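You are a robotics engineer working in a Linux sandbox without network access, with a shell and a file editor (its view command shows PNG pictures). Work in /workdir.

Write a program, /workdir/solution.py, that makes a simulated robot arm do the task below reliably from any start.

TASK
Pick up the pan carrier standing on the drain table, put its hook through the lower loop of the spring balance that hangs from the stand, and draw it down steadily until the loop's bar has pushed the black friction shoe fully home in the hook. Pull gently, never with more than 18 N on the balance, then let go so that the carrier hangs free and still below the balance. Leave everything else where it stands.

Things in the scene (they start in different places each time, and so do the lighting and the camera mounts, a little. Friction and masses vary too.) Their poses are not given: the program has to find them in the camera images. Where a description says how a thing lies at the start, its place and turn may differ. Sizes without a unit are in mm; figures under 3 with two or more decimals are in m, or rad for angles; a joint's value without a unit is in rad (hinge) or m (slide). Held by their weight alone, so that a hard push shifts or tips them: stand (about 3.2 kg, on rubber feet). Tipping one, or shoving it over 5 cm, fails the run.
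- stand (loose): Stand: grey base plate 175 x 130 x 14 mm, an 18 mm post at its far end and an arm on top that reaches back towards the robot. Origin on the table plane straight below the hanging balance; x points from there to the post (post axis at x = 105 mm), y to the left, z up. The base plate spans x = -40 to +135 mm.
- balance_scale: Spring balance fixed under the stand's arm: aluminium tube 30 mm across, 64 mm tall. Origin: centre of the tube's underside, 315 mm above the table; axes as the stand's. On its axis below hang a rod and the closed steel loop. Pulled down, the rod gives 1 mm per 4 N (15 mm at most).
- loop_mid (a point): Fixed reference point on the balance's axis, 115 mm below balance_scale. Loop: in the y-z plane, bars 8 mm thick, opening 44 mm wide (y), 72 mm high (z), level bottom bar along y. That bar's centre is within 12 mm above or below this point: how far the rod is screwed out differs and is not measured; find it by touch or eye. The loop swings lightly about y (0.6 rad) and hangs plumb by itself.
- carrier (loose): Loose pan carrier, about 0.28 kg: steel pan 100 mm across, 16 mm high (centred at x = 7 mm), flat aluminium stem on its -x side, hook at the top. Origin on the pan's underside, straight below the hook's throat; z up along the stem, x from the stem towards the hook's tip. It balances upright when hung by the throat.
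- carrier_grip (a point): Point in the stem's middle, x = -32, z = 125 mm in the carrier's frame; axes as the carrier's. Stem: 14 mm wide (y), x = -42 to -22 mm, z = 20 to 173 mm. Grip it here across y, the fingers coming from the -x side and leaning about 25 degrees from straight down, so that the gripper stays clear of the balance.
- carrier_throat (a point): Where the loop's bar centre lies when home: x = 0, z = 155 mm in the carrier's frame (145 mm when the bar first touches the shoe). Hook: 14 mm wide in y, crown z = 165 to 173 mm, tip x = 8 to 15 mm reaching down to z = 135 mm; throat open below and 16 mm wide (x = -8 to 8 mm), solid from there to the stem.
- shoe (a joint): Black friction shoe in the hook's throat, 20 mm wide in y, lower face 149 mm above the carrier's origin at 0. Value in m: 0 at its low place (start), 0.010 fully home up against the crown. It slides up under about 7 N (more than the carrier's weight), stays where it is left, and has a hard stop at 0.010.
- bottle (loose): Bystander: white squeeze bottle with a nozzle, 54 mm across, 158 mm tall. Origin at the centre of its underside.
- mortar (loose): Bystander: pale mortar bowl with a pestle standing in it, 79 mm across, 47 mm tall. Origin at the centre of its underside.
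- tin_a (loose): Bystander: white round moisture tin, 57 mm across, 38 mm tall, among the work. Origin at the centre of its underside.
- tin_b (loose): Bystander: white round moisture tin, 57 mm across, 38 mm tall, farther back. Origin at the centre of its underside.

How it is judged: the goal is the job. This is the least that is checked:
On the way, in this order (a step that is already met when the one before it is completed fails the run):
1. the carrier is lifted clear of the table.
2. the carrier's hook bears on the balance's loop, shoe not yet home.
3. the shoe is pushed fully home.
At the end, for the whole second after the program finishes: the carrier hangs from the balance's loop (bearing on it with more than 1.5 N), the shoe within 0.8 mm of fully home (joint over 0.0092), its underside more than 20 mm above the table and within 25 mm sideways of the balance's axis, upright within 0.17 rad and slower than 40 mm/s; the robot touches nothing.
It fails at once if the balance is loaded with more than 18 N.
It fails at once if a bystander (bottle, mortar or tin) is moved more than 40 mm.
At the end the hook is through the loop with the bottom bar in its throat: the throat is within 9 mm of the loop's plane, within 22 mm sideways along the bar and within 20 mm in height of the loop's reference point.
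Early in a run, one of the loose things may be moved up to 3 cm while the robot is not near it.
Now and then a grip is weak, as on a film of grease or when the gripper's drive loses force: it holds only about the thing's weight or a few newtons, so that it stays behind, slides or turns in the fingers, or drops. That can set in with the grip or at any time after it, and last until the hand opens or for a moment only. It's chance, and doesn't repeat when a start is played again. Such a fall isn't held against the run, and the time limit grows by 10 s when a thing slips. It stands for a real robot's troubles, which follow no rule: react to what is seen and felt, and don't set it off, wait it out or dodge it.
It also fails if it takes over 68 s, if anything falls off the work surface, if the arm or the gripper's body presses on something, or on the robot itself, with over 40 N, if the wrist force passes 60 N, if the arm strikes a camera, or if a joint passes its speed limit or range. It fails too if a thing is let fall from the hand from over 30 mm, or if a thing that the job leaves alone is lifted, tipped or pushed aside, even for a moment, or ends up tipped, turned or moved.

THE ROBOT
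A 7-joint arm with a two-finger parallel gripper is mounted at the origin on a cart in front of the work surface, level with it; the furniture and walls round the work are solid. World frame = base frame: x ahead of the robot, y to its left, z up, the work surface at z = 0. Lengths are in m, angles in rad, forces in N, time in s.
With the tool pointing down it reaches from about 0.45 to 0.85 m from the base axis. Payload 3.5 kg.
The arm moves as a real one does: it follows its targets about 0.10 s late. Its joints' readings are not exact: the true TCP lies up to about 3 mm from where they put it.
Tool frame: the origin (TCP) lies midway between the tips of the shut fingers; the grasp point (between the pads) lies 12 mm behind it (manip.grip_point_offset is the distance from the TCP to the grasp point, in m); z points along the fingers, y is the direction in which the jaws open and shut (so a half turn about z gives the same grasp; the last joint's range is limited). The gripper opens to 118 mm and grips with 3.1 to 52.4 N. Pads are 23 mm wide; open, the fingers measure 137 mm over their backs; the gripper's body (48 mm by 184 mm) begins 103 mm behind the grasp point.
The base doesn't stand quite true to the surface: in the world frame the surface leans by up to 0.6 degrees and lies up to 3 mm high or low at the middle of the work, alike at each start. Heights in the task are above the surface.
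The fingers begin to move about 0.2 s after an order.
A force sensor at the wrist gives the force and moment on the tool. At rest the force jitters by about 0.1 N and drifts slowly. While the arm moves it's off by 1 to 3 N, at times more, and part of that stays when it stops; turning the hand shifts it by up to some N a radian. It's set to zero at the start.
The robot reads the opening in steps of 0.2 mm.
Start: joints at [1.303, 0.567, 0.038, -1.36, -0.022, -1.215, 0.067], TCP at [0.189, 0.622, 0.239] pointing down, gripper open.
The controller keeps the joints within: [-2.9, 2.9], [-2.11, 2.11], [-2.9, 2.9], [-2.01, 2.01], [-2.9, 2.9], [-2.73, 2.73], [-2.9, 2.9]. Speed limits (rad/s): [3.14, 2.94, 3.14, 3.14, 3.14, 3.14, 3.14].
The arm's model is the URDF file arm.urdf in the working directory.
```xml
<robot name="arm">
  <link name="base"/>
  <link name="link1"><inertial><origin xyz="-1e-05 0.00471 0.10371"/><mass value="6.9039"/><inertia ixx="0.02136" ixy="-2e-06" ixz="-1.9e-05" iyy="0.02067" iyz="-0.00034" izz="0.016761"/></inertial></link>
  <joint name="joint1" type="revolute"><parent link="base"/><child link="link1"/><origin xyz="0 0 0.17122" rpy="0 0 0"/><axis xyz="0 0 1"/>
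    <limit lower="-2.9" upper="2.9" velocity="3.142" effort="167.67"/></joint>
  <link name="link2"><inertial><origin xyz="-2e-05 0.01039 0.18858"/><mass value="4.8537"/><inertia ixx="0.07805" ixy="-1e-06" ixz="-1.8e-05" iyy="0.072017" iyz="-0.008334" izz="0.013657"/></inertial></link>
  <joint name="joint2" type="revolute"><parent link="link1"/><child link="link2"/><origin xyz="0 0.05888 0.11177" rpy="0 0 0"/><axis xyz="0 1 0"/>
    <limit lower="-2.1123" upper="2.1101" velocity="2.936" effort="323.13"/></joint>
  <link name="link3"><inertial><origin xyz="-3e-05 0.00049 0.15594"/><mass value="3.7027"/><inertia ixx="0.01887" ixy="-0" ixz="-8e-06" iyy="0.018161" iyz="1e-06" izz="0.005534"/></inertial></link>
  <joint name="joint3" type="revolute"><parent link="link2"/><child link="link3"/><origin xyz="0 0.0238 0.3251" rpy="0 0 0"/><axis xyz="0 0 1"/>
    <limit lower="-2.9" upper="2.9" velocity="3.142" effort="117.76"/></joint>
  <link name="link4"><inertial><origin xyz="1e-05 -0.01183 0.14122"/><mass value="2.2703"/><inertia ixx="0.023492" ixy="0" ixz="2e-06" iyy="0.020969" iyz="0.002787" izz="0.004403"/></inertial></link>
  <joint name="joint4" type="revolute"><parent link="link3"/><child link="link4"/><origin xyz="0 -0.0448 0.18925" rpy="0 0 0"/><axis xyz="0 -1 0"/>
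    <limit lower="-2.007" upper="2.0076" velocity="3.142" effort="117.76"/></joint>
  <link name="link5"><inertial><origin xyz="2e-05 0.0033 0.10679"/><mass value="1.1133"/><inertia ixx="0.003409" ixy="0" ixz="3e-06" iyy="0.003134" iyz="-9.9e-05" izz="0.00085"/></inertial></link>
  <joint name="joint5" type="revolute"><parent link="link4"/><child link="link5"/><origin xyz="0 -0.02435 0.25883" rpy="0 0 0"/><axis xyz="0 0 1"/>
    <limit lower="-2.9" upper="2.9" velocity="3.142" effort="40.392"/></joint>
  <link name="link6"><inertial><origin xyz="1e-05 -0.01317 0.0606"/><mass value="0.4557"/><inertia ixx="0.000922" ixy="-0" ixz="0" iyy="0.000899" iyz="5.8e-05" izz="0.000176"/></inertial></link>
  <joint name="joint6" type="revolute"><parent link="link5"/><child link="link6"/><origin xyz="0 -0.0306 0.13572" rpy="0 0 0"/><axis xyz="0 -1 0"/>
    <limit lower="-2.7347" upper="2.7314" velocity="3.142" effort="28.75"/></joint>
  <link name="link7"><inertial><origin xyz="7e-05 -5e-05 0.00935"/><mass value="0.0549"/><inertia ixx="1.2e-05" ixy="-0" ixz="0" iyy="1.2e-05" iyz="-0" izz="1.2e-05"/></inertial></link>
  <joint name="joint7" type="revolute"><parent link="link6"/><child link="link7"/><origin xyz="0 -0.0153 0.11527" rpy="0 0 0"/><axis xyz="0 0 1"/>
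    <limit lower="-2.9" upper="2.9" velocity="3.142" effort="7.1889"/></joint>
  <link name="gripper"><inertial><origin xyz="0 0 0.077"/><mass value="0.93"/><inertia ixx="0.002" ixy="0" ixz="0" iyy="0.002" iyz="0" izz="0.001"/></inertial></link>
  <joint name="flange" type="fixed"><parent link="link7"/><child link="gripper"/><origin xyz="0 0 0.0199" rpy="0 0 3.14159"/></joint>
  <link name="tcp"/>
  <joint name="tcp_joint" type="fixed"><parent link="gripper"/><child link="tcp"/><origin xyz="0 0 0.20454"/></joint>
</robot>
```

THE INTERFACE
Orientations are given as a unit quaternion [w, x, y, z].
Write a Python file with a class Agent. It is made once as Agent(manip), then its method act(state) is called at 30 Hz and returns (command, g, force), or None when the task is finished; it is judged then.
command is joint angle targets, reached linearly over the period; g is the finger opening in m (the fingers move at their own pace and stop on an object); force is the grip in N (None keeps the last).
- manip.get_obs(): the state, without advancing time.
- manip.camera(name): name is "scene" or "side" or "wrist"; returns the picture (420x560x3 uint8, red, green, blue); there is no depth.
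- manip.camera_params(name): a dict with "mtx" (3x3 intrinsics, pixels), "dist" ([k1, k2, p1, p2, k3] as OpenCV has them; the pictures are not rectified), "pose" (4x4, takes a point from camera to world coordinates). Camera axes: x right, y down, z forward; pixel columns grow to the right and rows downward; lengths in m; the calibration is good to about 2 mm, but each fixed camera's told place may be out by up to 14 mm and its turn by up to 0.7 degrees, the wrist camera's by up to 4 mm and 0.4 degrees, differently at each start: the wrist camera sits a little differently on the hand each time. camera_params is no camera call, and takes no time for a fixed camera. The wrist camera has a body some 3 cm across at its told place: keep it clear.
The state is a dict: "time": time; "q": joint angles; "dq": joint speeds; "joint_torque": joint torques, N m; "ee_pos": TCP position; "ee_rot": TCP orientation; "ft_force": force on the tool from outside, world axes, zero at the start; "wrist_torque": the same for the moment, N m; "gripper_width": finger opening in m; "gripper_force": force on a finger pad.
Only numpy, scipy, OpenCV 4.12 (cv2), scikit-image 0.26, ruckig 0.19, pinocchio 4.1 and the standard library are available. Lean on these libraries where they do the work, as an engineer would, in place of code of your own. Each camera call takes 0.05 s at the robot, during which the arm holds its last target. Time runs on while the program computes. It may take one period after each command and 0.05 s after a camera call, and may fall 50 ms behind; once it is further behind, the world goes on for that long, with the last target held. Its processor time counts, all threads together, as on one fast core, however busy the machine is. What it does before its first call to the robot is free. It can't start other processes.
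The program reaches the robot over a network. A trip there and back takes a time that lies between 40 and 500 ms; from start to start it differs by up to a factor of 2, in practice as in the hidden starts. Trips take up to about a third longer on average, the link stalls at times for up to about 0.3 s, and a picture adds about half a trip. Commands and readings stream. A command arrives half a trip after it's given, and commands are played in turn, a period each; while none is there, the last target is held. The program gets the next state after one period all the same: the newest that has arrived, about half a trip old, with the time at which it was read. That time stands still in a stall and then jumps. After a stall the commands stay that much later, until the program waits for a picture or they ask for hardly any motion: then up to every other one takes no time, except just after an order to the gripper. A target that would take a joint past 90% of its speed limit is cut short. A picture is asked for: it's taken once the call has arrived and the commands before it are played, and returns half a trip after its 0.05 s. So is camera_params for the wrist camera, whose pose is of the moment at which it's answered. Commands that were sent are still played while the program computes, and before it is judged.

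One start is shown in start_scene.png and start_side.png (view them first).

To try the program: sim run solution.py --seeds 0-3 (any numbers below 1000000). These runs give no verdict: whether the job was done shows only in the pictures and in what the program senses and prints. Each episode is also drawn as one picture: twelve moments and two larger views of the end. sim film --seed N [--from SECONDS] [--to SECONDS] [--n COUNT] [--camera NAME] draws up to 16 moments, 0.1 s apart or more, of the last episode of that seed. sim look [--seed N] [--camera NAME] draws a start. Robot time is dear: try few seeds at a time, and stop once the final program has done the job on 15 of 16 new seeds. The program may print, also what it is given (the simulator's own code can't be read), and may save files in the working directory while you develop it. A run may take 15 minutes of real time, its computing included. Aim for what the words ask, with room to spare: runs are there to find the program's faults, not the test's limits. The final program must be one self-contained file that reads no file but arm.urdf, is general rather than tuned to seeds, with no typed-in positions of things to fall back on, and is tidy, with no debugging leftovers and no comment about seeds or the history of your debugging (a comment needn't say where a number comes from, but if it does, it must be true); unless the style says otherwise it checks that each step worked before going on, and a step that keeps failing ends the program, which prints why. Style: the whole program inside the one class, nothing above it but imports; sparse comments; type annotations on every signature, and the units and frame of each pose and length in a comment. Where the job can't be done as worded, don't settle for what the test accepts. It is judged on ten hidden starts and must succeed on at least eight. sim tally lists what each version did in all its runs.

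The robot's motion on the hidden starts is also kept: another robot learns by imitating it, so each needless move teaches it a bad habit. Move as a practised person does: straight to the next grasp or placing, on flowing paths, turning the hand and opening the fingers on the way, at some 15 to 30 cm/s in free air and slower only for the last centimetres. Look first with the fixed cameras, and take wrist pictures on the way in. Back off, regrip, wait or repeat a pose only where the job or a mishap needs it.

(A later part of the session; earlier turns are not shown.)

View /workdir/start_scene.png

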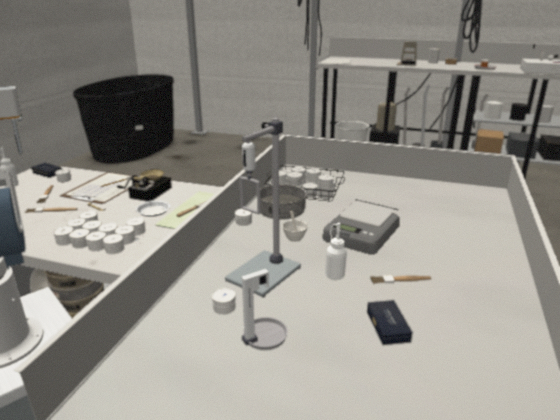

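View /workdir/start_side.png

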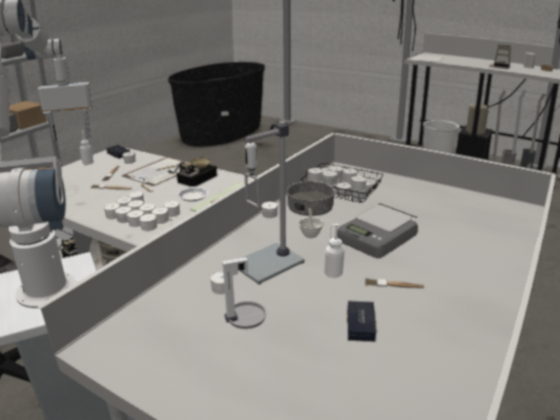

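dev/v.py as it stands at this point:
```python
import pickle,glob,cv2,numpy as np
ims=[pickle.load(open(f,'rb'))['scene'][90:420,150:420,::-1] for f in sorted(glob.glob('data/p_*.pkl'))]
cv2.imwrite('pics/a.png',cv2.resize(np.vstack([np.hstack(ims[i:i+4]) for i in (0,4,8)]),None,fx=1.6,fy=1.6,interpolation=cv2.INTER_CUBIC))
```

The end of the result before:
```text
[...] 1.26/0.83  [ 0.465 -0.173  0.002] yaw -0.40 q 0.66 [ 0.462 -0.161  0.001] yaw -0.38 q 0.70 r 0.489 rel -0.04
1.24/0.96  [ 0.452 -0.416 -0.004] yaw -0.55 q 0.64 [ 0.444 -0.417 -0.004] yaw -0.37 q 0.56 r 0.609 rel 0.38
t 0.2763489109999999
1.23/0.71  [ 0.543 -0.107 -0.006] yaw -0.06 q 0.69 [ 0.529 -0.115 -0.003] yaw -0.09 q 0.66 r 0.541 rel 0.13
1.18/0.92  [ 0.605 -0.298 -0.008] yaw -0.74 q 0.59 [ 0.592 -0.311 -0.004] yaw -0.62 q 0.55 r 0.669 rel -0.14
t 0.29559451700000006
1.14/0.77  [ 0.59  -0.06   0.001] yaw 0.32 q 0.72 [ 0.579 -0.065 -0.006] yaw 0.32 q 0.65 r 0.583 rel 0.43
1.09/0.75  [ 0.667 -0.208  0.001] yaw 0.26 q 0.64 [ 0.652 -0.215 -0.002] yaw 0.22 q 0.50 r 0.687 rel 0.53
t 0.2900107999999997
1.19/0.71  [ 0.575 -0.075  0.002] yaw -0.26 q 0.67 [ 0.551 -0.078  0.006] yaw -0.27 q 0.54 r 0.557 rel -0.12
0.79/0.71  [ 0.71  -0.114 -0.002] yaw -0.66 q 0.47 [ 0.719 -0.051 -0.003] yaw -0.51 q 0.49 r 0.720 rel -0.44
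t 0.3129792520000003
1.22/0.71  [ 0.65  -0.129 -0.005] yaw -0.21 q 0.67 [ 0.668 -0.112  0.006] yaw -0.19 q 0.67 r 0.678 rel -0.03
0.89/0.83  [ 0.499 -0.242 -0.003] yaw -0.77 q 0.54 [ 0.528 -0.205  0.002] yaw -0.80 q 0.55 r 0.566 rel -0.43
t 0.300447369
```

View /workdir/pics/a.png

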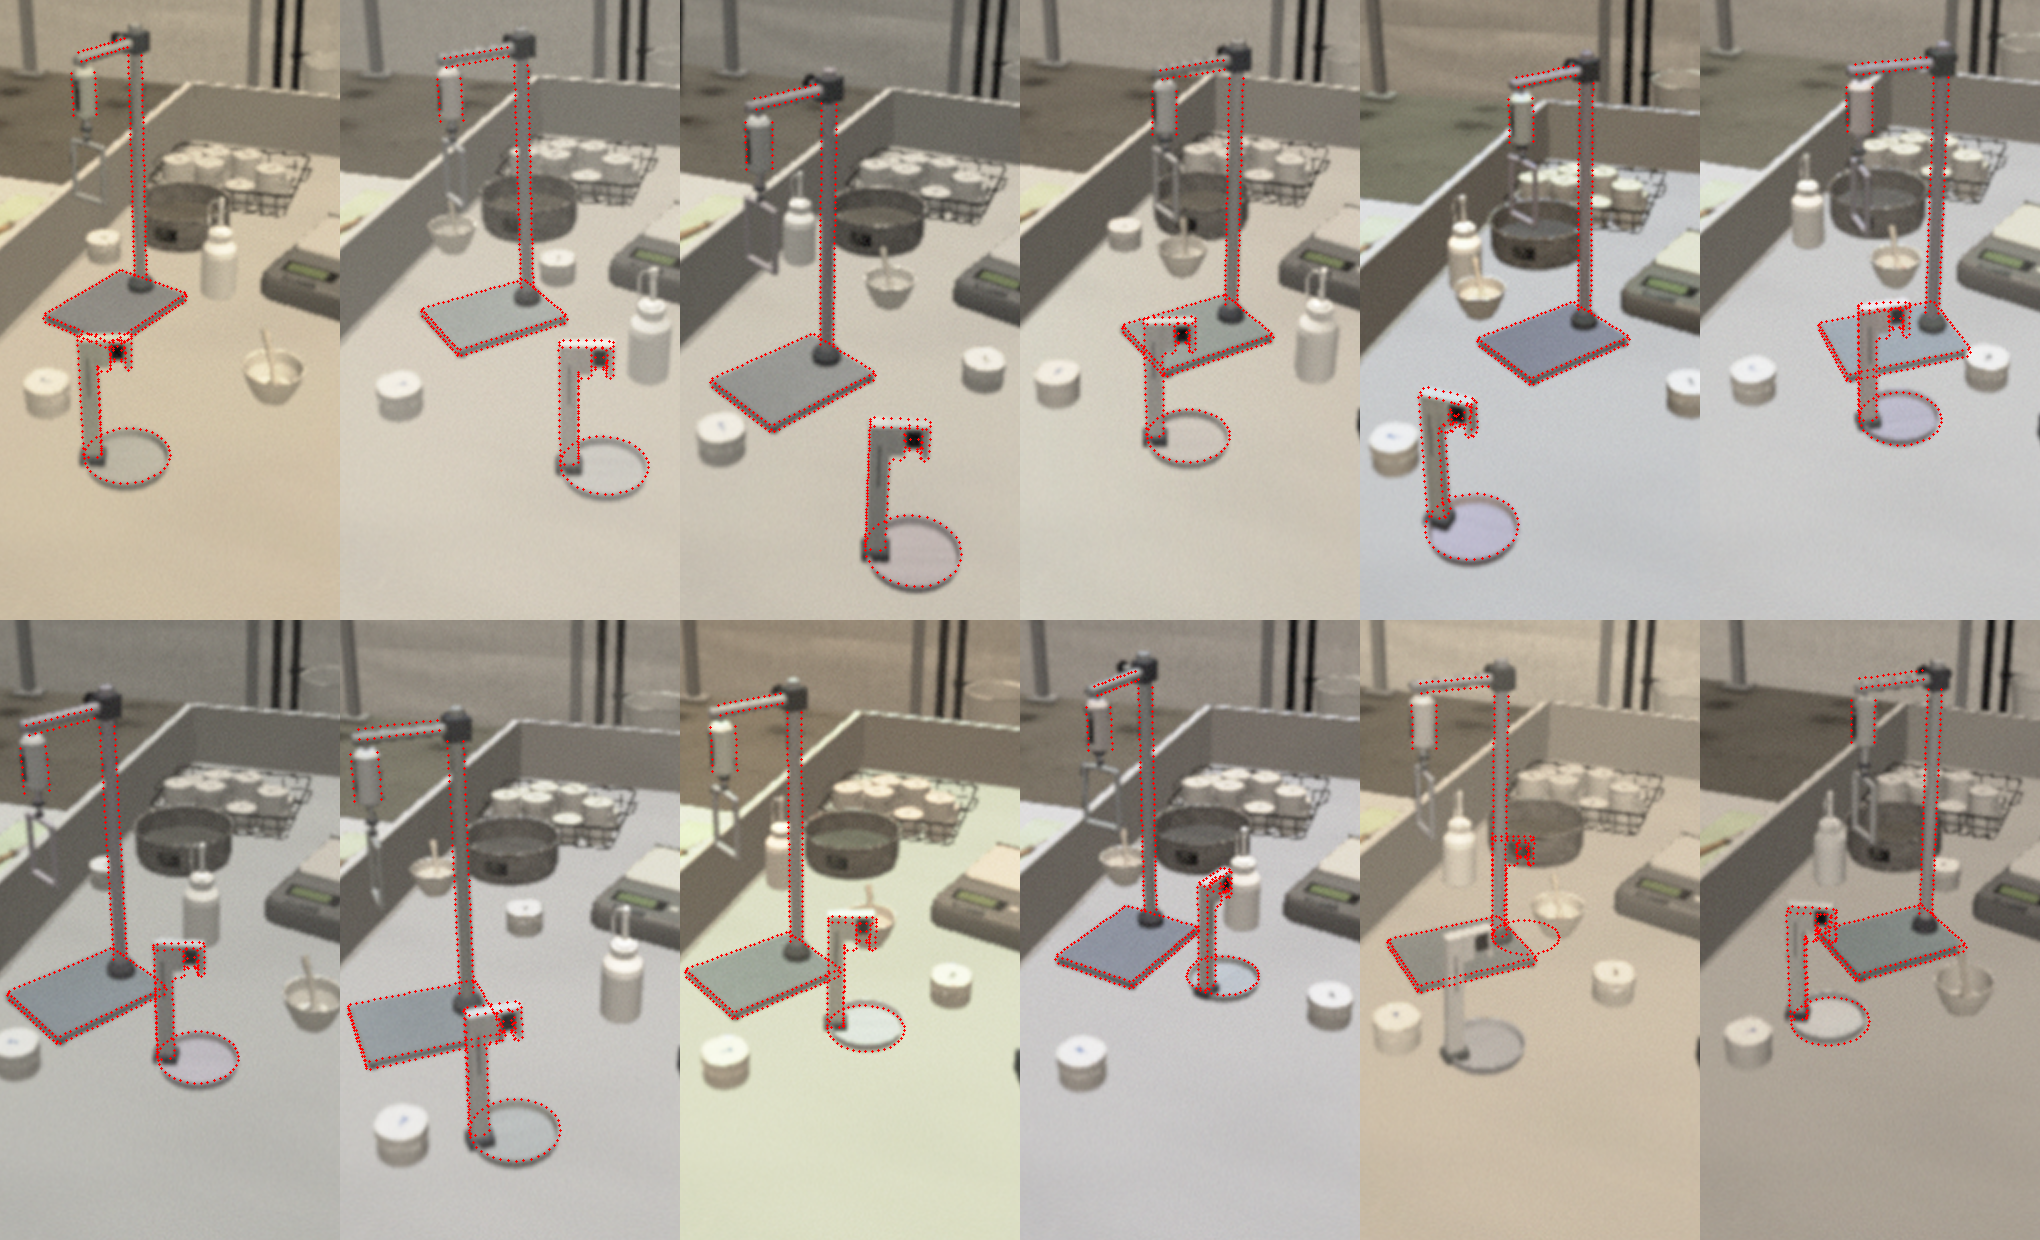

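```bash
cd /workdir; cat > dev/reach.py <<'E'
import numpy as np, pinocchio as pin, pickle
from scipy.optimize import minimize
from scipy.spatial.transform import Rotation as Ro
np.set_printoptions(precision=2,suppress=True,linewidth=150)
m=pin.buildModelFromUrdf('arm.urdf'); d=m.createData(); F=m.getFrameId('tcp')
lim=np.array([2.9,2.11,2.9,2.01,2.9,2.73,2.9])
def fk(q): pin.framesForwardKinematics(m,d,q); return d.oMf[F].homogeneous.copy()
def tgt(p,yaw,lean,flip):
    R=Ro.from_euler('z',yaw).as_matrix(); s,c=np.sin(lean),np.cos(lean)
    Rt=np.array([[c,0,s],[0,-1,0],[s,0,-c]])
    if flip: Rt=Rt@np.diag([-1,-1,1])
    T=np.eye(4);T[:3,:3]=R@Rt;T[:3,3]=p+R@np.array([-.032,0,.125])+.0115*T[:3,2];return T
def err(q,T):
    A=fk(q);return np.r_[A[:3,3]-T[:3,3],.3*pin.log3(T[:3,:3].T@A[:3,:3])]
rng=np.random.default_rng(0)
if __name__=='__main__':
  for r in (.47,.5,.55,.6):
   for rel in (0,.3):
    for lean in (15,25):
        T=tgt(np.array([r,0,.04]),rel,np.radians(lean),0); best=[]
        for k in range(25):
            q0=np.array([0,.3,0,-1.9,0,-.5,0])+rng.normal(size=7)*[.8,.4,.8,0,1,.5,1]
            s=minimize(lambda q:-q[3],q0,method='SLSQP',bounds=list(zip(-lim+.03,lim-.03))[:3]+[(-2.8,0)]+list(zip(-lim+.03,lim-.03))[4:],constraints=dict(type='eq',fun=err,args=(T,)))
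            if s.success: best.append((s.fun,tuple(s.x)))
        best.sort();print(r,rel,lean,np.array(best[0][1]))
E
python dev/reach.py
```

```text
0.47 0 15 [ 0.82  1.07 -1.52 -2.01  1.38 -1.21 -1.19]
0.47 0 25 [ 0.88  0.91 -1.42 -2.15  1.52 -0.97 -1.34]
0.47 0.3 15 [ 2.23 -1.03 -1.3  -1.99  1.97  1.4  -2.27]
0.47 0.3 25 [ 0.7   0.93 -1.42 -2.12  1.53 -1.17 -1.75]
0.5 0 15 [ 0.79  1.11 -1.52 -1.94  1.4  -1.25 -1.16]
0.5 0 25 [ 0.84  0.97 -1.43 -2.08  1.54 -1.02 -1.3 ]
0.5 0.3 15 [ 0.7   1.1  -1.5  -1.92  1.41 -1.34 -1.52]
0.5 0.3 25 [ 0.68  0.98 -1.42 -2.05  1.55 -1.21 -1.7 ]
0.55 0 15 [ 2.4  -1.1  -1.34 -1.82  1.85  1.55 -1.99]
0.55 0 25 [ 2.35 -1.   -1.37 -1.96  1.75  1.37 -1.87]
0.55 0.3 15 [ 0.66  1.16 -1.51 -1.8   1.44 -1.38 -1.45]
0.55 0.3 25 [ 0.65  1.05 -1.43 -1.94  1.58 -1.27 -1.62]
0.6 0 15 [ 0.69  1.22 -1.52 -1.7   1.45 -1.34 -1.02]
0.6 0 25 [ 0.74  1.12 -1.45 -1.85  1.57 -1.14 -1.16]
0.6 0.3 15 [ 2.39 -1.17 -1.34 -1.68  1.83  1.54 -2.44]
0.6 0.3 25 [ 0.62  1.11 -1.44 -1.82  1.6  -1.3  -1.53]
```

```bash
cd /workdir; cat > dev/plan.py <<'E'
import sys; sys.path.insert(0,'dev')
from reach import *
from scipy.interpolate import BSpline
from scipy.spatial.transform import Slerp
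def ik(T,q,q3,n=30):
    q=q.copy(); q[2]=q3; free=[0,1,3,4,5,6]
    for _ in range(n):
        J=pin.computeFrameJacobian(m,d,q,F,pin.LOCAL_WORLD_ALIGNED)[:,free]; A=fk(q)
        e=np.r_[T[:3,3]-A[:3,3],pin.log3(T[:3,:3]@A[:3,:3].T)]
        if abs(e).max()<1e-5: return q
        s=np.linalg.solve(J.T@J+1e-6*np.eye(6),J.T@e); q[free]+=s*min(1,.4/abs(s).max())
    return None
def clear(q,S,yaw):
    T=fk(q); o=[d.oMi[i].translation.copy() for i in range(8)]
    s=np.linspace(0,1,6)[:,None]
    arm=np.vstack([o[4]+s*(o[5]-o[4]),o[5]+s*(o[6]-o[5]),o[6]+s*(o[7]-o[6])])
    hand=np.array([(0,y,z) for y in(-.07,-.035,0,.035,.07) for z in(-.14,-.18)]+[(0,y,z) for y in(-.03,.03) for z in(0,-.05)]+[(.07,.01,-.183)])@T[:3,:3].T+T[:3,3]
    u=np.array([np.cos(yaw),np.sin(yaw),0])
    P=np.array([S+u*a+[0,0,z] for a,z in [(0,z) for z in np.arange(.2,.41,.03)]+[(.105,z) for z in np.arange(0,.43,.03)]+[(.035,.4),(.07,.4)]])
    f=lambda A:np.linalg.norm(A[:,None]-P,axis=2).min()
    return f(arm)-.06-.015,f(hand)-.033-.015
Q0=np.array([1.303,0.567,0.038,-1.36,-0.022,-1.215,0.067])
def seedq(T,q3): return np.array([np.arctan2(T[1,3],T[0,3])-.55*q3,.6-.3*q3,q3,-1.8,-q3,-1.,3.14+q3])
if __name__=='__main__':
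  res=pickle.load(open('data/poses.pk','rb'))
  for i,(s,c) in enumerate(res):
    S=s[0][:3,3]*[1,1,0]; sy=np.arctan2(s[0][1,0],s[0][0,0]); C=c[0][:3,3]*[1,1,0]; cy=np.arctan2(c[0][1,0],c[0][0,0])
    u=np.array([np.cos(sy),np.sin(sy),0]); v=np.array([-u[1],u[0],0])
    for L in range(25,4,-2):
        Ts=[tgt(S-.0*u+[0,0,.028],sy,np.radians(L),1),tgt(S-.035*u+[0,0,.075],sy,np.radians(L),1),tgt(S-.05*u-.08*v+[0,0,.11],sy,np.radians(L),1)]
        qs=[ik(T,seedq(T,-1.4),-1.4) for T in Ts]
        if all(q is not None and q[3]>-1.99 for q in qs): break
    print(i,'L',L,'r',np.hypot(*S[:2]).round(3),[q[3].round(2) for q in qs],qs[0])
    T=tgt(C,cy,np.radians(L),1)
    for q3 in(-.5,-.8,-1.1,-1.4):
        q=ik(T,seedq(T,q3),q3); print('     ',q, np.array(clear(q,S,sy)) if q is not None else '')
E
python dev/plan.py
```

```text
0 L 25 r 0.633 [np.float64(-1.75), np.float64(-1.78), np.float64(-1.68)] [ 0.52  1.14 -1.4  -1.75  1.61 -1.28  1.65]
      [-0.15  0.52 -0.5  -2.05  0.84 -0.26  2.47] [0.25 0.2 ]
      [ 0.02  0.66 -0.8  -2.    1.2  -0.45  2.16] [0.25 0.2 ]
      [ 0.14  0.86 -1.1  -1.97  1.45 -0.72  1.99] [0.23 0.2 ]
      [ 0.18  1.14 -1.4  -1.96  1.65 -1.08  1.92] [0.18 0.2 ]
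1 L 25 r 0.639 [np.float64(-1.76), np.float64(-1.8), np.float64(-1.8)] [ 0.59  1.15 -1.4  -1.76  1.55 -1.08  2.14]
      [-0.29  0.71 -0.5  -1.72  0.65 -0.41  2.75] [0.22 0.22]
      [-0.15  0.84 -0.8  -1.66  1.05 -0.58  2.46] [0.2  0.22]
      [-0.06  1.03 -1.1  -1.62  1.35 -0.82  2.3 ] [0.17 0.22]
      [-0.03  1.26 -1.4  -1.61  1.61 -1.11  2.22] [0.11 0.22]
2 L 23 r 0.527 [np.float64(-1.96), np.float64(-1.97), np.float64(-1.84)] [ 0.28  1.04 -1.4  -1.96  1.54 -1.29  1.38]
      [-0.48  0.67 -0.5  -1.75  0.8  -0.5   2.36] [0.17 0.17]
      [-0.34  0.81 -0.8  -1.7   1.12 -0.67  2.14] [0.15 0.17]
      [-0.24  1.   -1.1  -1.67  1.38 -0.91  2.  ] [0.11 0.17]
      [-0.21  1.23 -1.4  -1.66  1.62 -1.22  1.94] [0.04 0.17]
3 L 25 r 0.648 [np.float64(-1.74), np.float64(-1.78), np.float64(-1.74)] [ 0.44  1.15 -1.4  -1.74  1.58 -1.15  1.97]
      [-0.16  0.57 -0.5  -1.97  0.8  -0.3   2.52] [0.18 0.13]
      [-0.    0.71 -0.8  -1.91  1.17 -0.49  2.22] [0.18 0.13]
      [ 0.11  0.91 -1.1  -1.88  1.43 -0.75  2.06] [0.18 0.13]
      [ 0.15  1.18 -1.4  -1.87  1.64 -1.1   1.99] [0.16 0.13]
4 L 25 r 0.69 [np.float64(-1.62), np.float64(-1.67), np.float64(-1.61)] [ 0.4   1.19 -1.4  -1.62  1.6  -1.2   1.95]
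      [-0.12  0.52 -0.5  -2.16  0.04 -0.14  3.68] [0.28 0.23]
      [ 0.03  0.66 -0.8  -2.05  0.88 -0.31  2.87] [0.27 0.23]
      [ 0.14  0.86 -1.1  -2.    1.29 -0.56  2.52] [0.27 0.23]
      [ 0.17  1.14 -1.4  -1.99  1.55 -0.92  2.37] [0.24 0.23]
5 L 25 r 0.655 [np.float64(-1.72), np.float64(-1.76), np.float64(-1.76)] [ 0.42  1.16 -1.4  -1.72  1.55 -1.09  2.16]
      [-0.14  0.63 -0.5  -1.86  0.71 -0.34  2.66] [0.12 0.07]
      [ 0.01  0.77 -0.8  -1.8   1.1  -0.52  2.35] [0.12 0.07]
      [ 0.11  0.97 -1.1  -1.77  1.39 -0.78  2.18] [0.12 0.07]
      [ 0.15  1.21 -1.4  -1.75  1.62 -1.1   2.11] [0.12 0.07]
6 L 19 r 0.519 [np.float64(-1.96), np.float64(-1.99), np.float64(-1.91)] [ 0.55  1.02 -1.4  -1.96  1.45 -1.15  1.77]
      [-0.06  0.65 -0.5  -1.8   0.5  -0.47  2.95] [0.06 0.06]
      [ 0.08  0.79 -0.8  -1.73  0.89 -0.62  2.64] [0.06 0.06]
      [ 0.17  0.98 -1.1  -1.69  1.21 -0.85  2.43] [0.05 0.06]
      [ 0.2   1.22 -1.4  -1.68  1.48 -1.14  2.31] [0.02 0.06]
7 L 13 r 0.496 [np.float64(-1.94), np.float64(-1.96), np.float64(-1.94)] [ 0.45  1.03 -1.4  -1.94  1.3  -1.12  2.11]
      [-0.39  0.64 -0.5  -1.77  0.58 -0.65  2.47] [0.13 0.1 ]
      [-0.25  0.78 -0.8  -1.71  0.89 -0.79  2.24] [0.11 0.1 ]
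      [-0.15  0.97 -1.1  -1.67  1.18 -1.01  2.05] [0.08 0.1 ]
      [-0.12  1.21 -1.4  -1.66  1.43 -1.3   1.93] [0.03 0.1 ]
8 L 25 r 0.554 [np.float64(-1.96), np.float64(-1.99), np.float64(-1.92)] [ 0.52  1.05 -1.4  -1.96  1.59 -1.14  1.71]
      [ 0.03  0.68 -0.5  -1.8   0.4  -0.34  3.22] [0.02 0.03]
      [ 0.17  0.82 -0.8  -1.72  0.9  -0.49  2.81] [0.02 0.03]
      [ 0.26  1.01 -1.1  -1.68  1.26 -0.73  2.57] [0.02 0.03]
      [ 0.29  1.25 -1.4  -1.67  1.54 -1.02  2.46] [0.01 0.03]
9 L 25 r 0.593 [np.float64(-1.82), np.float64(-1.85), np.float64(-1.71)] [ 0.47  1.11 -1.4  -1.82  1.6  -1.34  1.45]
      [-0.12  0.73 -0.5  -1.62  0.99 -0.75  1.71] [0.11 0.06]
      [ 0.02  0.87 -0.8  -1.57  1.23 -0.93  1.59] [0.11 0.06]
      [ 0.11  1.05 -1.1  -1.54  1.46 -1.17  1.5 ] [0.09 0.06]
      [ 0.14  1.27 -1.4  -1.53  1.7  -1.45  1.47] [0.05 0.06]
10 L 25 r 0.579 [np.float64(-1.9), np.float64(-1.94), np.float64(-1.94)] [ 0.68  1.09 -1.4  -1.9   1.54 -1.01  2.12]
      [ 0.35  0.77 -0.5  -1.66  0.15 -0.44  3.71] [-0.02 -0.03]
      [ 0.48  0.91 -0.8  -1.57  0.66 -0.55  3.31] [-0.02 -0.03]
      [ 0.56  1.09 -1.1  -1.52  1.07 -0.75  3.04] [-0.02 -0.03]
      [ 0.58  1.3  -1.4  -1.5   1.4  -1.    2.88] [-0.02 -0.03]
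11 L 25 r 0.662 [np.float64(-1.7), np.float64(-1.74), np.float64(-1.73)] [ 0.49  1.17 -1.4  -1.7   1.57 -1.12  2.09]
      [ 0.15  0.53 -0.5  -2.12  0.19 -0.16  3.48] [0.16 0.12]
      [ 0.3   0.67 -0.8  -2.02  0.93 -0.33  2.78] [0.16 0.12]
      [ 0.41  0.87 -1.1  -1.98  1.31 -0.59  2.47] [0.16 0.12]
      [ 0.44  1.15 -1.4  -1.96  1.56 -0.94  2.33] [0.16 0.12]
```

```bash
cd /workdir; cat > dev/explore.py <<'E'
import sys; sys.path.insert(0,'dev')
import numpy as np, cv2, pickle, time, pinocchio as pin, ruckig
from scipy.interpolate import BSpline
from scipy.spatial.transform import Rotation
from scipy.ndimage import maximum_filter
#VIS
class Agent(Vis):
    def __init__(s, manip):
        s.m=manip; s.model=pin.buildModelFromUrdf('arm.urdf'); s.d=s.model.createData(); s.F=s.model.getFrameId('tcp')
        s.g=.118; s.f=45.; s.job=s.run(); s.log=[]; s.pics=[]
    def fk(s,q): pin.framesForwardKinematics(s.model,s.d,q); return s.d.oMf[s.F].homogeneous.copy()
    def ik(s,T,q,q3):
        q=q.copy(); q[2]=q3; free=[0,1,3,4,5,6]
        for _ in range(30):
            J=pin.computeFrameJacobian(s.model,s.d,q,s.F,pin.LOCAL_WORLD_ALIGNED)[:,free]; A=s.fk(q)
            e=np.r_[T[:3,3]-A[:3,3],pin.log3(T[:3,:3]@A[:3,:3].T)]
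            if abs(e).max()<1e-5: return q
            d=np.linalg.solve(J.T@J+1e-6*np.eye(6),J.T@e); q[free]+=d*min(1,.4/abs(d).max())
        raise RuntimeError('ik')
    def act(s,st):
        s.st=st
        try: next(s.job)
        except StopIteration:
            pickle.dump(dict(log=s.log,pics=s.pics),open('data/e_%d.pkl'%int(time.time()*1000),'wb')); return None
        s.log.append((st,s.q.copy(),s.g)); return s.q,s.g,s.f
    def glide(s,vias,T,q3,v,a=.5):
        A=s.fk(s.q); c=np.array([A[:3,3],*vias,T[:3,3]]); k=min(2,len(c)-1)
        P=BSpline(np.r_[[0]*k,np.linspace(0,1,len(c)-k+1),[1]*k],c,k)(np.linspace(0,1,400)); L=np.r_[0,np.cumsum(np.linalg.norm(np.diff(P,axis=0),axis=1))]
        w=pin.log3(T[:3,:3]@A[:3,:3].T); q30=s.q[2]
        i=ruckig.InputParameter(1); i.target_position=[L[-1]]; i.max_velocity=[v]; i.max_acceleration=[a]; i.max_jerk=[a*4]; i.current_position=[0.]
        tr=ruckig.Trajectory(1); ruckig.Ruckig(1).calculate(i,tr)
        for t in np.arange(1/30,tr.duration+1/30,1/30):
            l=tr.at_time(min(t,tr.duration))[0][0]; u=l/L[-1]
            B=np.eye(4); B[:3,3]=[np.interp(l,L,x) for x in P.T]; B[:3,:3]=pin.exp3(w*u)@A[:3,:3]
            s.q=s.ik(B,s.q,q30+(q3-q30)*u); assert s.q[3]>-2.01,s.q; yield
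    def hold(s,n):
        for _ in range(n): yield
    def snap(s,n,tag):
        im=s.m.camera(n); st=s.m.get_obs(); p=s.m.camera_params(n); s.pics.append(dict(tag=tag,n=n,im=im,p=p,st=st,q=s.q.copy(),i=len(s.log))); return s.view(im,p,p['pose'])
    def grip(s,L):
        sn,c=np.sin(L),np.cos(L); T=np.eye(4); T[:3,:3]=[[-c,0,sn],[0,1,0],[-sn,0,-c]]; T[:3,3]=np.array([-.032,0,.125])+.0115*T[:3,2]; return T
    def run(s):
        s.q=s.st['q'].copy()
        vs=[s.snap(n,'start') for n in('scene','side')]; rs=[s.response(v,1) for v in vs]
        gx,gy=np.meshgrid(np.arange(.2,.9,.01),np.arange(-.7,.7,.01),indexing='ij'); G=np.c_[gx.ravel(),gy.ravel()]
        r=np.hypot(*G.T); az=np.arctan2(G[:,1],G[:,0]); yaws=np.arange(-1.8,1.81,.2); out=[]
        for model,step in((s.STAND,20),(s.CARRIER,12)):
            S=np.zeros((len(yaws),len(G)),np.float32)
            for i,y in enumerate(yaws):
                m=(r>.42)&(r<.88)&(abs(y-az)<1.1); S[i,m]=s.scores(vs[0],rs[0],model,y,G[m],step)
            k,j=np.unravel_index(S.argmax(),S.shape)
            T,q=s.refine(vs[0],model,s.pose((*G[j],0),(0,0,yaws[k])),[.03,.03,.01,.01,.01,.3],5,[4,3,2,2,1.5])
            out.append(s.pose((*T[:2,3],0),(0,0,np.arctan2(T[1,0],T[0,0]))))
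        S,C=out; L=np.radians(25 if np.hypot(*S[:2,3])>.56 else 11); Gp=s.grip(L); sh=lambda *p:s.pose(p,(0,0,0))
        pre=C@Gp@sh(0,0,-.1); s.g=.07
        via=S[:3,3]*(1-.22/np.hypot(*S[:2,3]))+[0,0,.42]
        yield from s.glide([via+[0,.1,0],(pre@sh(0,0,-.2))[:3,3]],pre,-1.1,.3)
        yield from s.hold(5)
        v=s.snap('wrist','pre'); s.snap('scene','pre'); s.snap('side','pre'); resp=s.response(v,3)
        o=np.arange(-.05,.051,.003); G=np.stack(np.meshgrid(o,o),-1).reshape(-1,2)+C[:2,3]; yaws=np.arctan2(C[1,0],C[0,0])+np.arange(-.5,.51,.07)
        Sc=np.array([s.scores(v,resp,s.CARRIER,y,G,8) for y in yaws]); k,j=np.unravel_index(Sc.argmax(),Sc.shape)
        T,q=s.refine(v,s.CARRIER,s.pose((*G[j],0),(0,0,yaws[k])),[.03,.03,.005,.01,.01,.3],3,[7,5,3,2,2]); print(C[:3,3],T[:3,3],q,Sc.max())
        C=s.pose(T[:3,3],(0,0,np.arctan2(T[1,0],T[0,0]))); s.pics[-1]['C']=C; s.pics[-1]['S']=S
        yield from s.glide([(C@Gp@sh(0,0,-.05))[:3,3]],C@Gp,-1.1,.15)
        s.g=0.; yield from s.hold(35)
        s.snap('wrist','grasp'); print(s.st['gripper_width'],s.st['gripper_force'])
        h=.105 if L>.4 else .125
        look=S@sh(-.05,-.08,h)@Gp
        yield from s.glide([(C@sh(0,0,h+.01)@Gp)[:3,3],(S@sh(-.06,-.11,h)@Gp)[:3,3]],look,-1.4,.2)
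        yield from s.hold(5); s.snap('wrist','look'); s.snap('scene','look'); s.snap('side','look')
        yield from s.glide([],S@sh(-.05,-.05,h)@Gp,-1.4,.2)
        yield from s.hold(5); s.snap('wrist','look2')
        yield from s.glide([],S@sh(-.05,0,h)@Gp,-1.4,.2)
        yield from s.hold(5); s.snap('wrist','look3')
E
python - <<'E'
s=open('/workdir/dev/explore.py').read().replace('#VIS',open('/workdir/dev/vis.py').read());open('/workdir/dev/explore_run.py','w').write(s)
E
sim run dev/explore_run.py --seeds 0; sim run dev/explore_run.py --seeds 7
cat > dev/v.py <<'E'
import pickle,glob,cv2,numpy as np
for k,f in enumerate(sorted(glob.glob('data/e_*.pkl'))):
    P=pickle.load(open(f,'rb'))['pics'][2:]
    ims=[p['im'][...,::-1] for p in P][:9]
    cv2.imwrite('pics/e%d.png'%k,np.vstack([np.hstack(ims[i:i+3]) for i in (0,3,6)]))
E
python dev/v.py; ls pics
```

```text
seed 0: ran (17.72 s, 0.29 s of it while the program computed)
  peaks (forces smoothed over 0.04 s; joint_speed as a share of its limit): {'wrist_N': 16.55, 'joint_speed': 0.5}
  printed:
    [ 0.54191639 -0.44914229  0.        ] [ 0.54888488 -0.43952273  0.00214251] 0.40491694719004967 0.52274364
    0.013668 44.740779221610865
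seed 0 drawn, picture: /workdir/pics/film_13_0.png
1 run
seed 7: stopped at 7.76 s: the force at the wrist passed 60 N (7.76 s, 0.28 s of it while the program computed)
  peaks (forces smoothed over 0.04 s; joint_speed as a share of its limit): {'wrist_N': 65.62, 'joint_speed': 0.62}
  printed:
    [ 0.45231154 -0.41642632  0.        ] [ 0.44997662 -0.42831823 -0.00871023] 0.41473311562691606 0.50743324
seed 7 drawn, picture: /workdir/pics/film_14_7.png
1 run
a.png
e0.png
film_13_0.png
film_14_7.png
look_1.png
look_2.png
look_3.png
look_4.png
```

View /workdir/pics/e0.png

View /workdir/pics/film_14_7.png

View /workdir/pics/film_13_0.png

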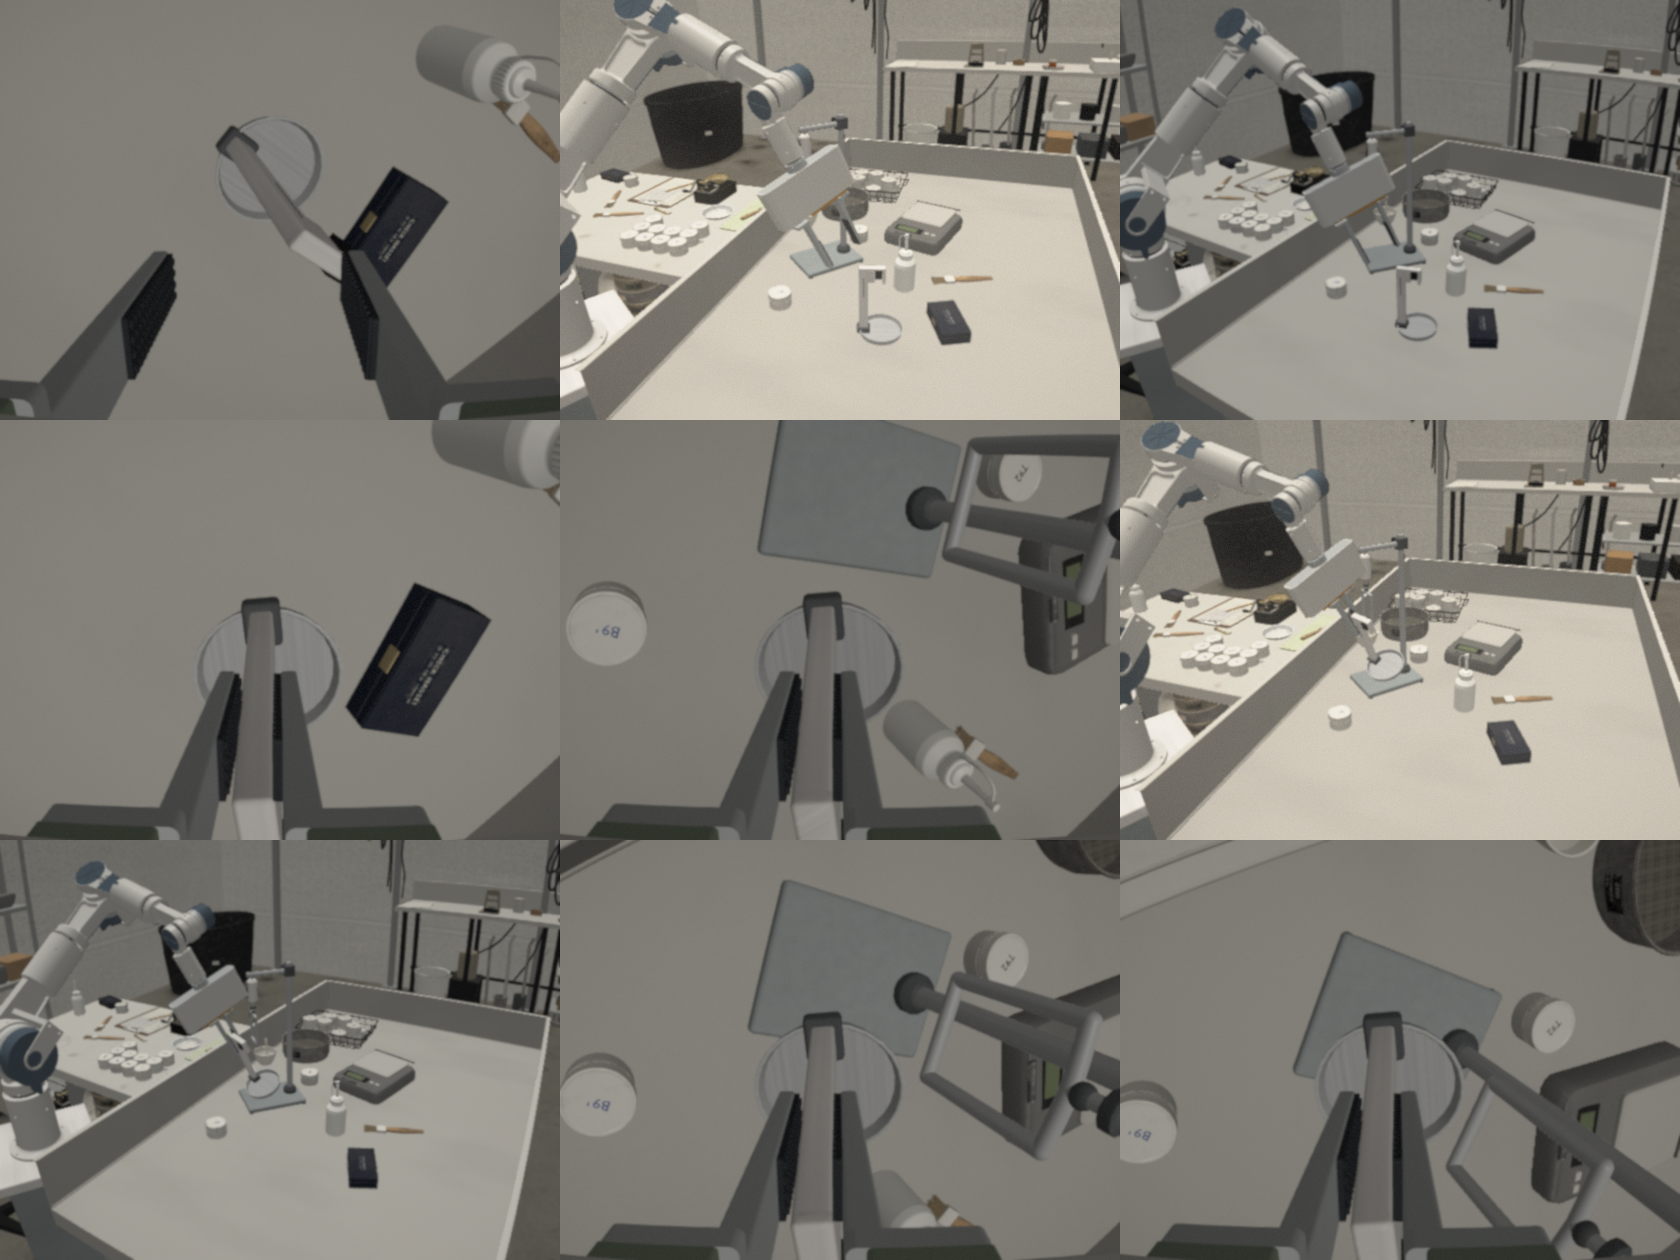

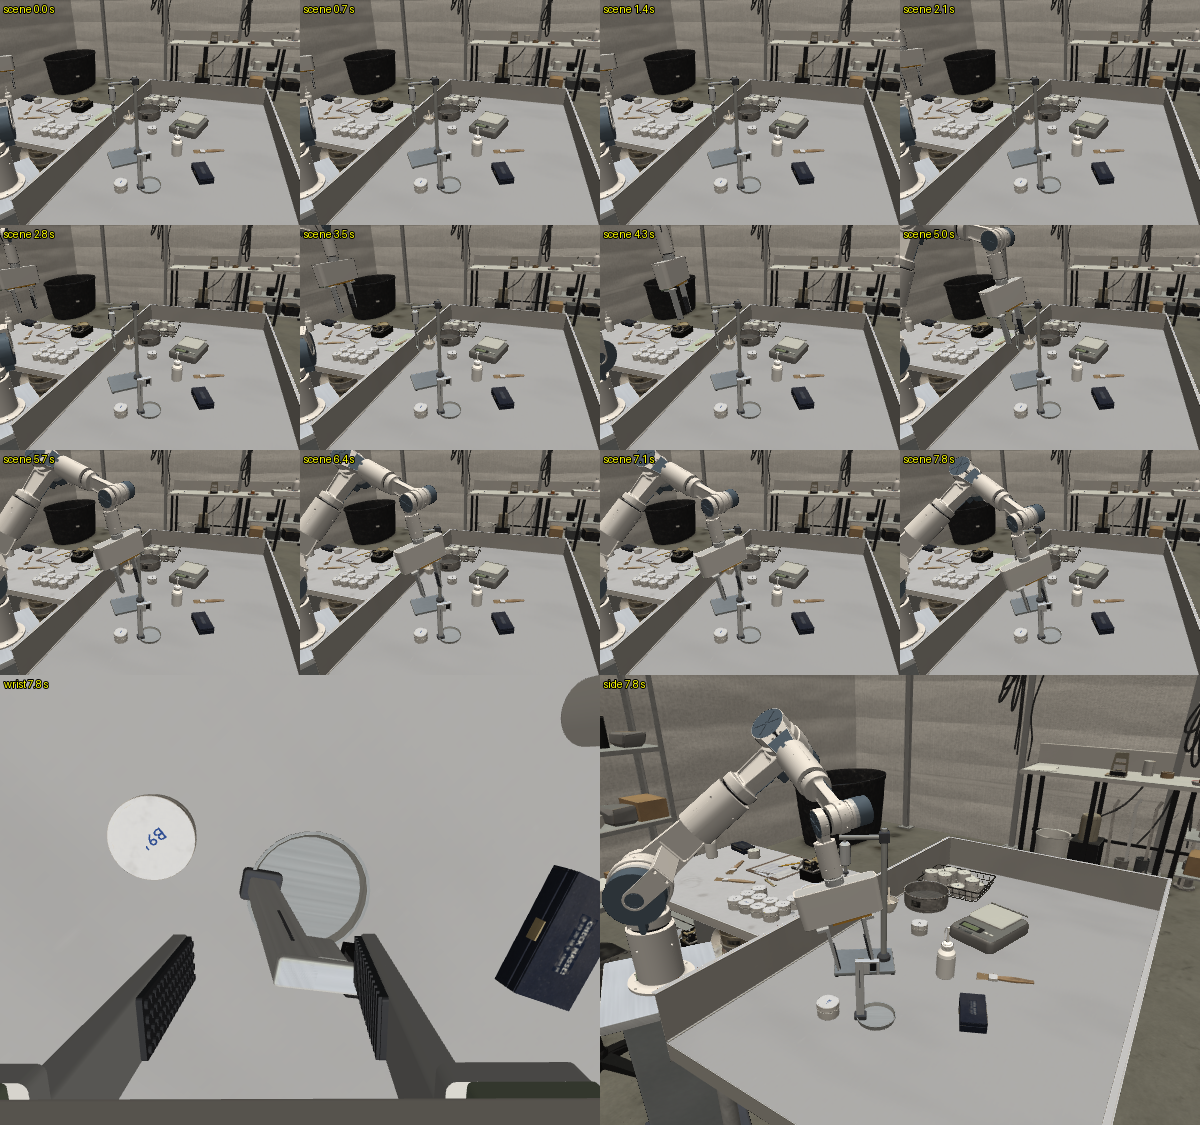

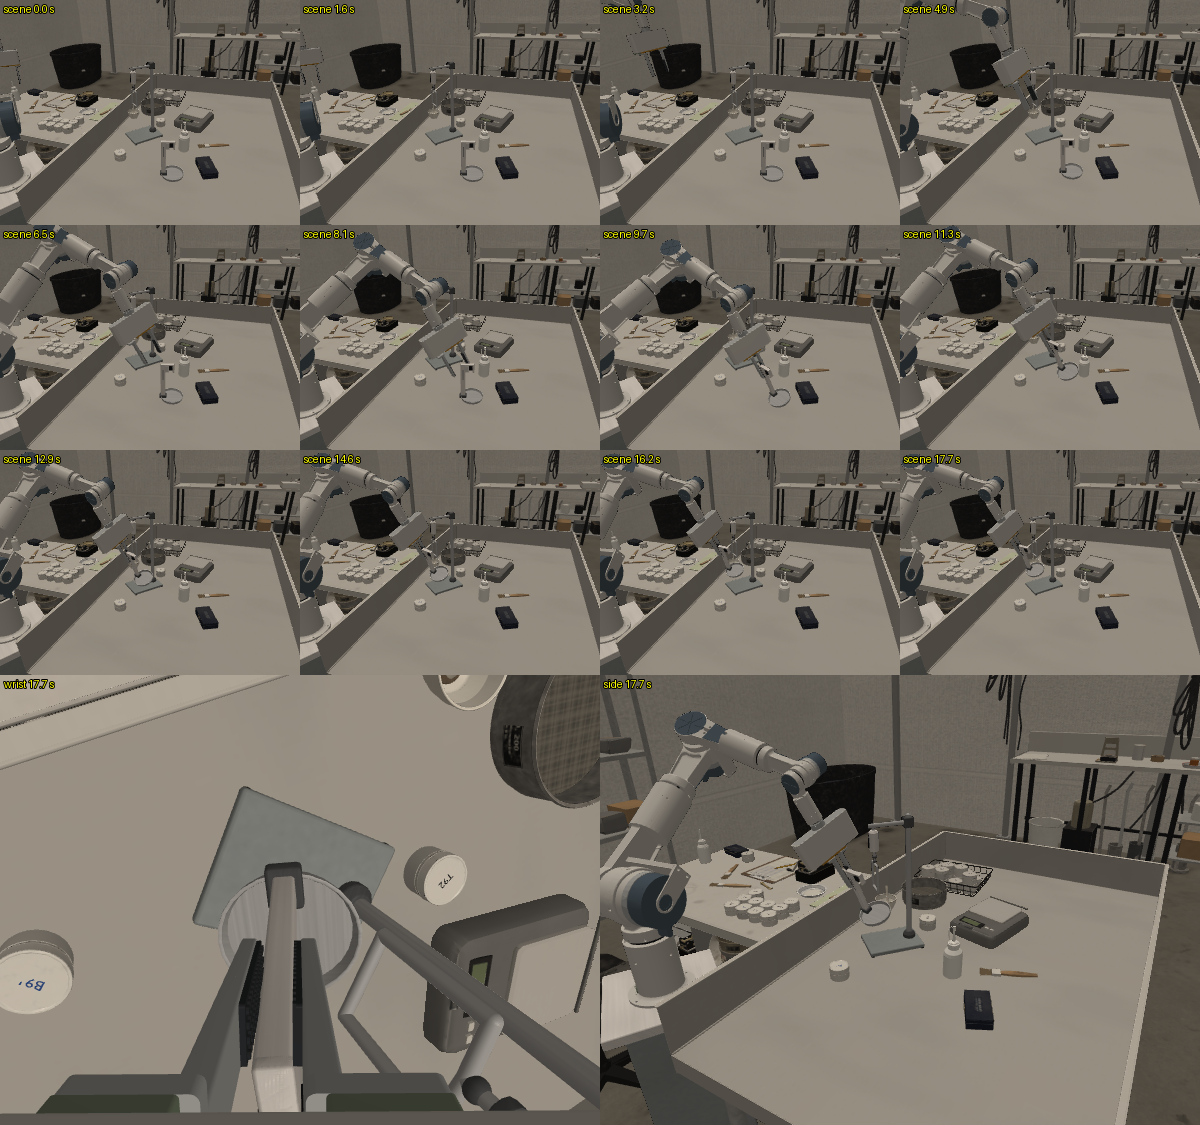

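```bash
cd /workdir; cat > dev/v2.py <<'E'
import sys; sys.path.insert(0,'dev')
from reach import *
import glob
D=pickle.load(open(sorted(glob.glob('data/e_*.pkl'))[0],'rb'))
np.set_printoptions(precision=4)
for p in D['pics']:
    st=p['st'];T=np.eye(4);T[:3,:3]=Ro.from_quat(st['ee_rot'],scalar_first=True).as_matrix();T[:3,3]=st['ee_pos']
    E=np.linalg.inv(fk(st['q']))@T
    print(p['tag'],st['time'],st['q'],st['q']-p['q'],E[:3,3],pin.log3(E[:3,:3]))
print(D['pics'][4]['C'], fk(D['pics'][4]['q']))
E
python dev/v2.py; cat arm.urdf | tail -8
```

```text
start 0.1917 [ 1.3028  0.5675  0.0386 -1.3606 -0.022  -1.2153  0.067 ] [-0.      0.     -0.0001 -0.      0.      0.     -0.    ] [0. 0. 0.] [-0. -0.  0.]
start 0.5167 [ 1.3028  0.5675  0.0386 -1.3606 -0.022  -1.2153  0.067 ] [ 0.      0.     -0.     -0.      0.      0.     -0.0001] [0. 0. 0.] [-0.  0.  0.]
pre 6.0667 [ 0.0264  0.7914 -1.0904 -1.6635  1.0271 -0.8028 -2.8907] [ 0.0097 -0.0272  0.0096 -0.0031 -0.0466 -0.0001  0.9187] [ 0. -0. -0.] [ 0. -0.  0.]
pre 6.5083 [ 0.0259  0.7935 -1.0909 -1.661   1.0286 -0.8028 -2.8907] [ 0.0092 -0.0252  0.0091 -0.0006 -0.0451 -0.0001  0.9186] [ 0. -0.  0.] [ 0. -0.  0.]
pre 6.8 [ 0.0257  0.7939 -1.0909 -1.6608  1.0287 -0.8015 -2.8908] [ 0.0091 -0.0248  0.0091 -0.0004 -0.0451  0.0012  0.9186] [0. 0. 0.] [ 0. -0.  0.]
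grasp 9.5917 [-0.0066  1.0319 -1.1033 -1.613   1.2805 -0.7723 -2.8907] [ 0.0009 -0.0025 -0.0033  0.0016 -0.0008  0.0019  0.8961] [-0. -0. -0.] [-0.  0.  0.]
look 12.55 [ 0.4615  0.9007 -1.3757 -1.7889  1.319  -1.0356 -2.8908] [-0.0495 -0.011   0.0243  0.0144 -0.0225  0.0221  1.3326] [-0.  0.  0.] [0. 0. 0.]
look 13.0333 [ 0.4631  0.9012 -1.3763 -1.7894  1.3204 -1.0362 -2.8907] [-0.0478 -0.0105  0.0237  0.0139 -0.0211  0.0216  1.3326] [-0. -0.  0.] [0. 0. 0.]
look 13.2667 [ 0.4632  0.9012 -1.3764 -1.7894  1.3205 -1.0362 -2.8907] [-0.0478 -0.0105  0.0236  0.0139 -0.021   0.0216  1.3326] [ 0.  0. -0.] [ 0. -0.  0.]
look2 14.5833 [ 0.5604  0.9106 -1.3974 -1.8041  1.3308 -1.0364 -2.8907] [-0.0242 -0.0012  0.0026  0.0022  0.0055 -0.0063  1.2602] [ 0.  0. -0.] [0. 0. 0.]
look3 16.2 [ 0.6761  0.9181 -1.3998 -1.8056  1.303  -1.0012 -2.8908] [-0.024  -0.0019  0.0002 -0.0052  0.006  -0.0076  1.1331] [ 0.  0. -0.] [0. 0. 0.]
[[ 0.6339  0.7734  0.      0.5489]
 [-0.7734  0.6339 -0.     -0.4395]
 [-0.      0.      1.      0.0021]
 [ 0.      0.      0.      1.    ]] [[-0.6434  0.7043  0.3     0.4927]
 [ 0.6383  0.7099 -0.2977 -0.4003]
 [-0.4226 -0.     -0.9063  0.2052]
 [ 0.      0.      0.      1.    ]]
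  <link name="link7"><inertial><origin xyz="7e-05 -5e-05 0.00935"/><mass value="0.0549"/><inertia ixx="1.2e-05" ixy="-0" ixz="0" iyy="1.2e-05" iyz="-0" izz="1.2e-05"/></inertial></link>
  <joint name="joint7" type="revolute"><parent link="link6"/><child link="link7"/><origin xyz="0 -0.0153 0.11527" rpy="0 0 0"/><axis xyz="0 0 1"/>
    <limit lower="-2.9" upper="2.9" velocity="3.142" effort="7.1889"/></joint>
  <link name="gripper"><inertial><origin xyz="0 0 0.077"/><mass value="0.93"/><inertia ixx="0.002" ixy="0" ixz="0" iyy="0.002" iyz="0" izz="0.001"/></inertial></link>
  <joint name="flange" type="fixed"><parent link="link7"/><child link="gripper"/><origin xyz="0 0 0.0199" rpy="0 0 3.14159"/></joint>
  <link name="tcp"/>
  <joint name="tcp_joint" type="fixed"><parent link="gripper"/><child link="tcp"/><origin xyz="0 0 0.20454"/></joint>
</robot>
```

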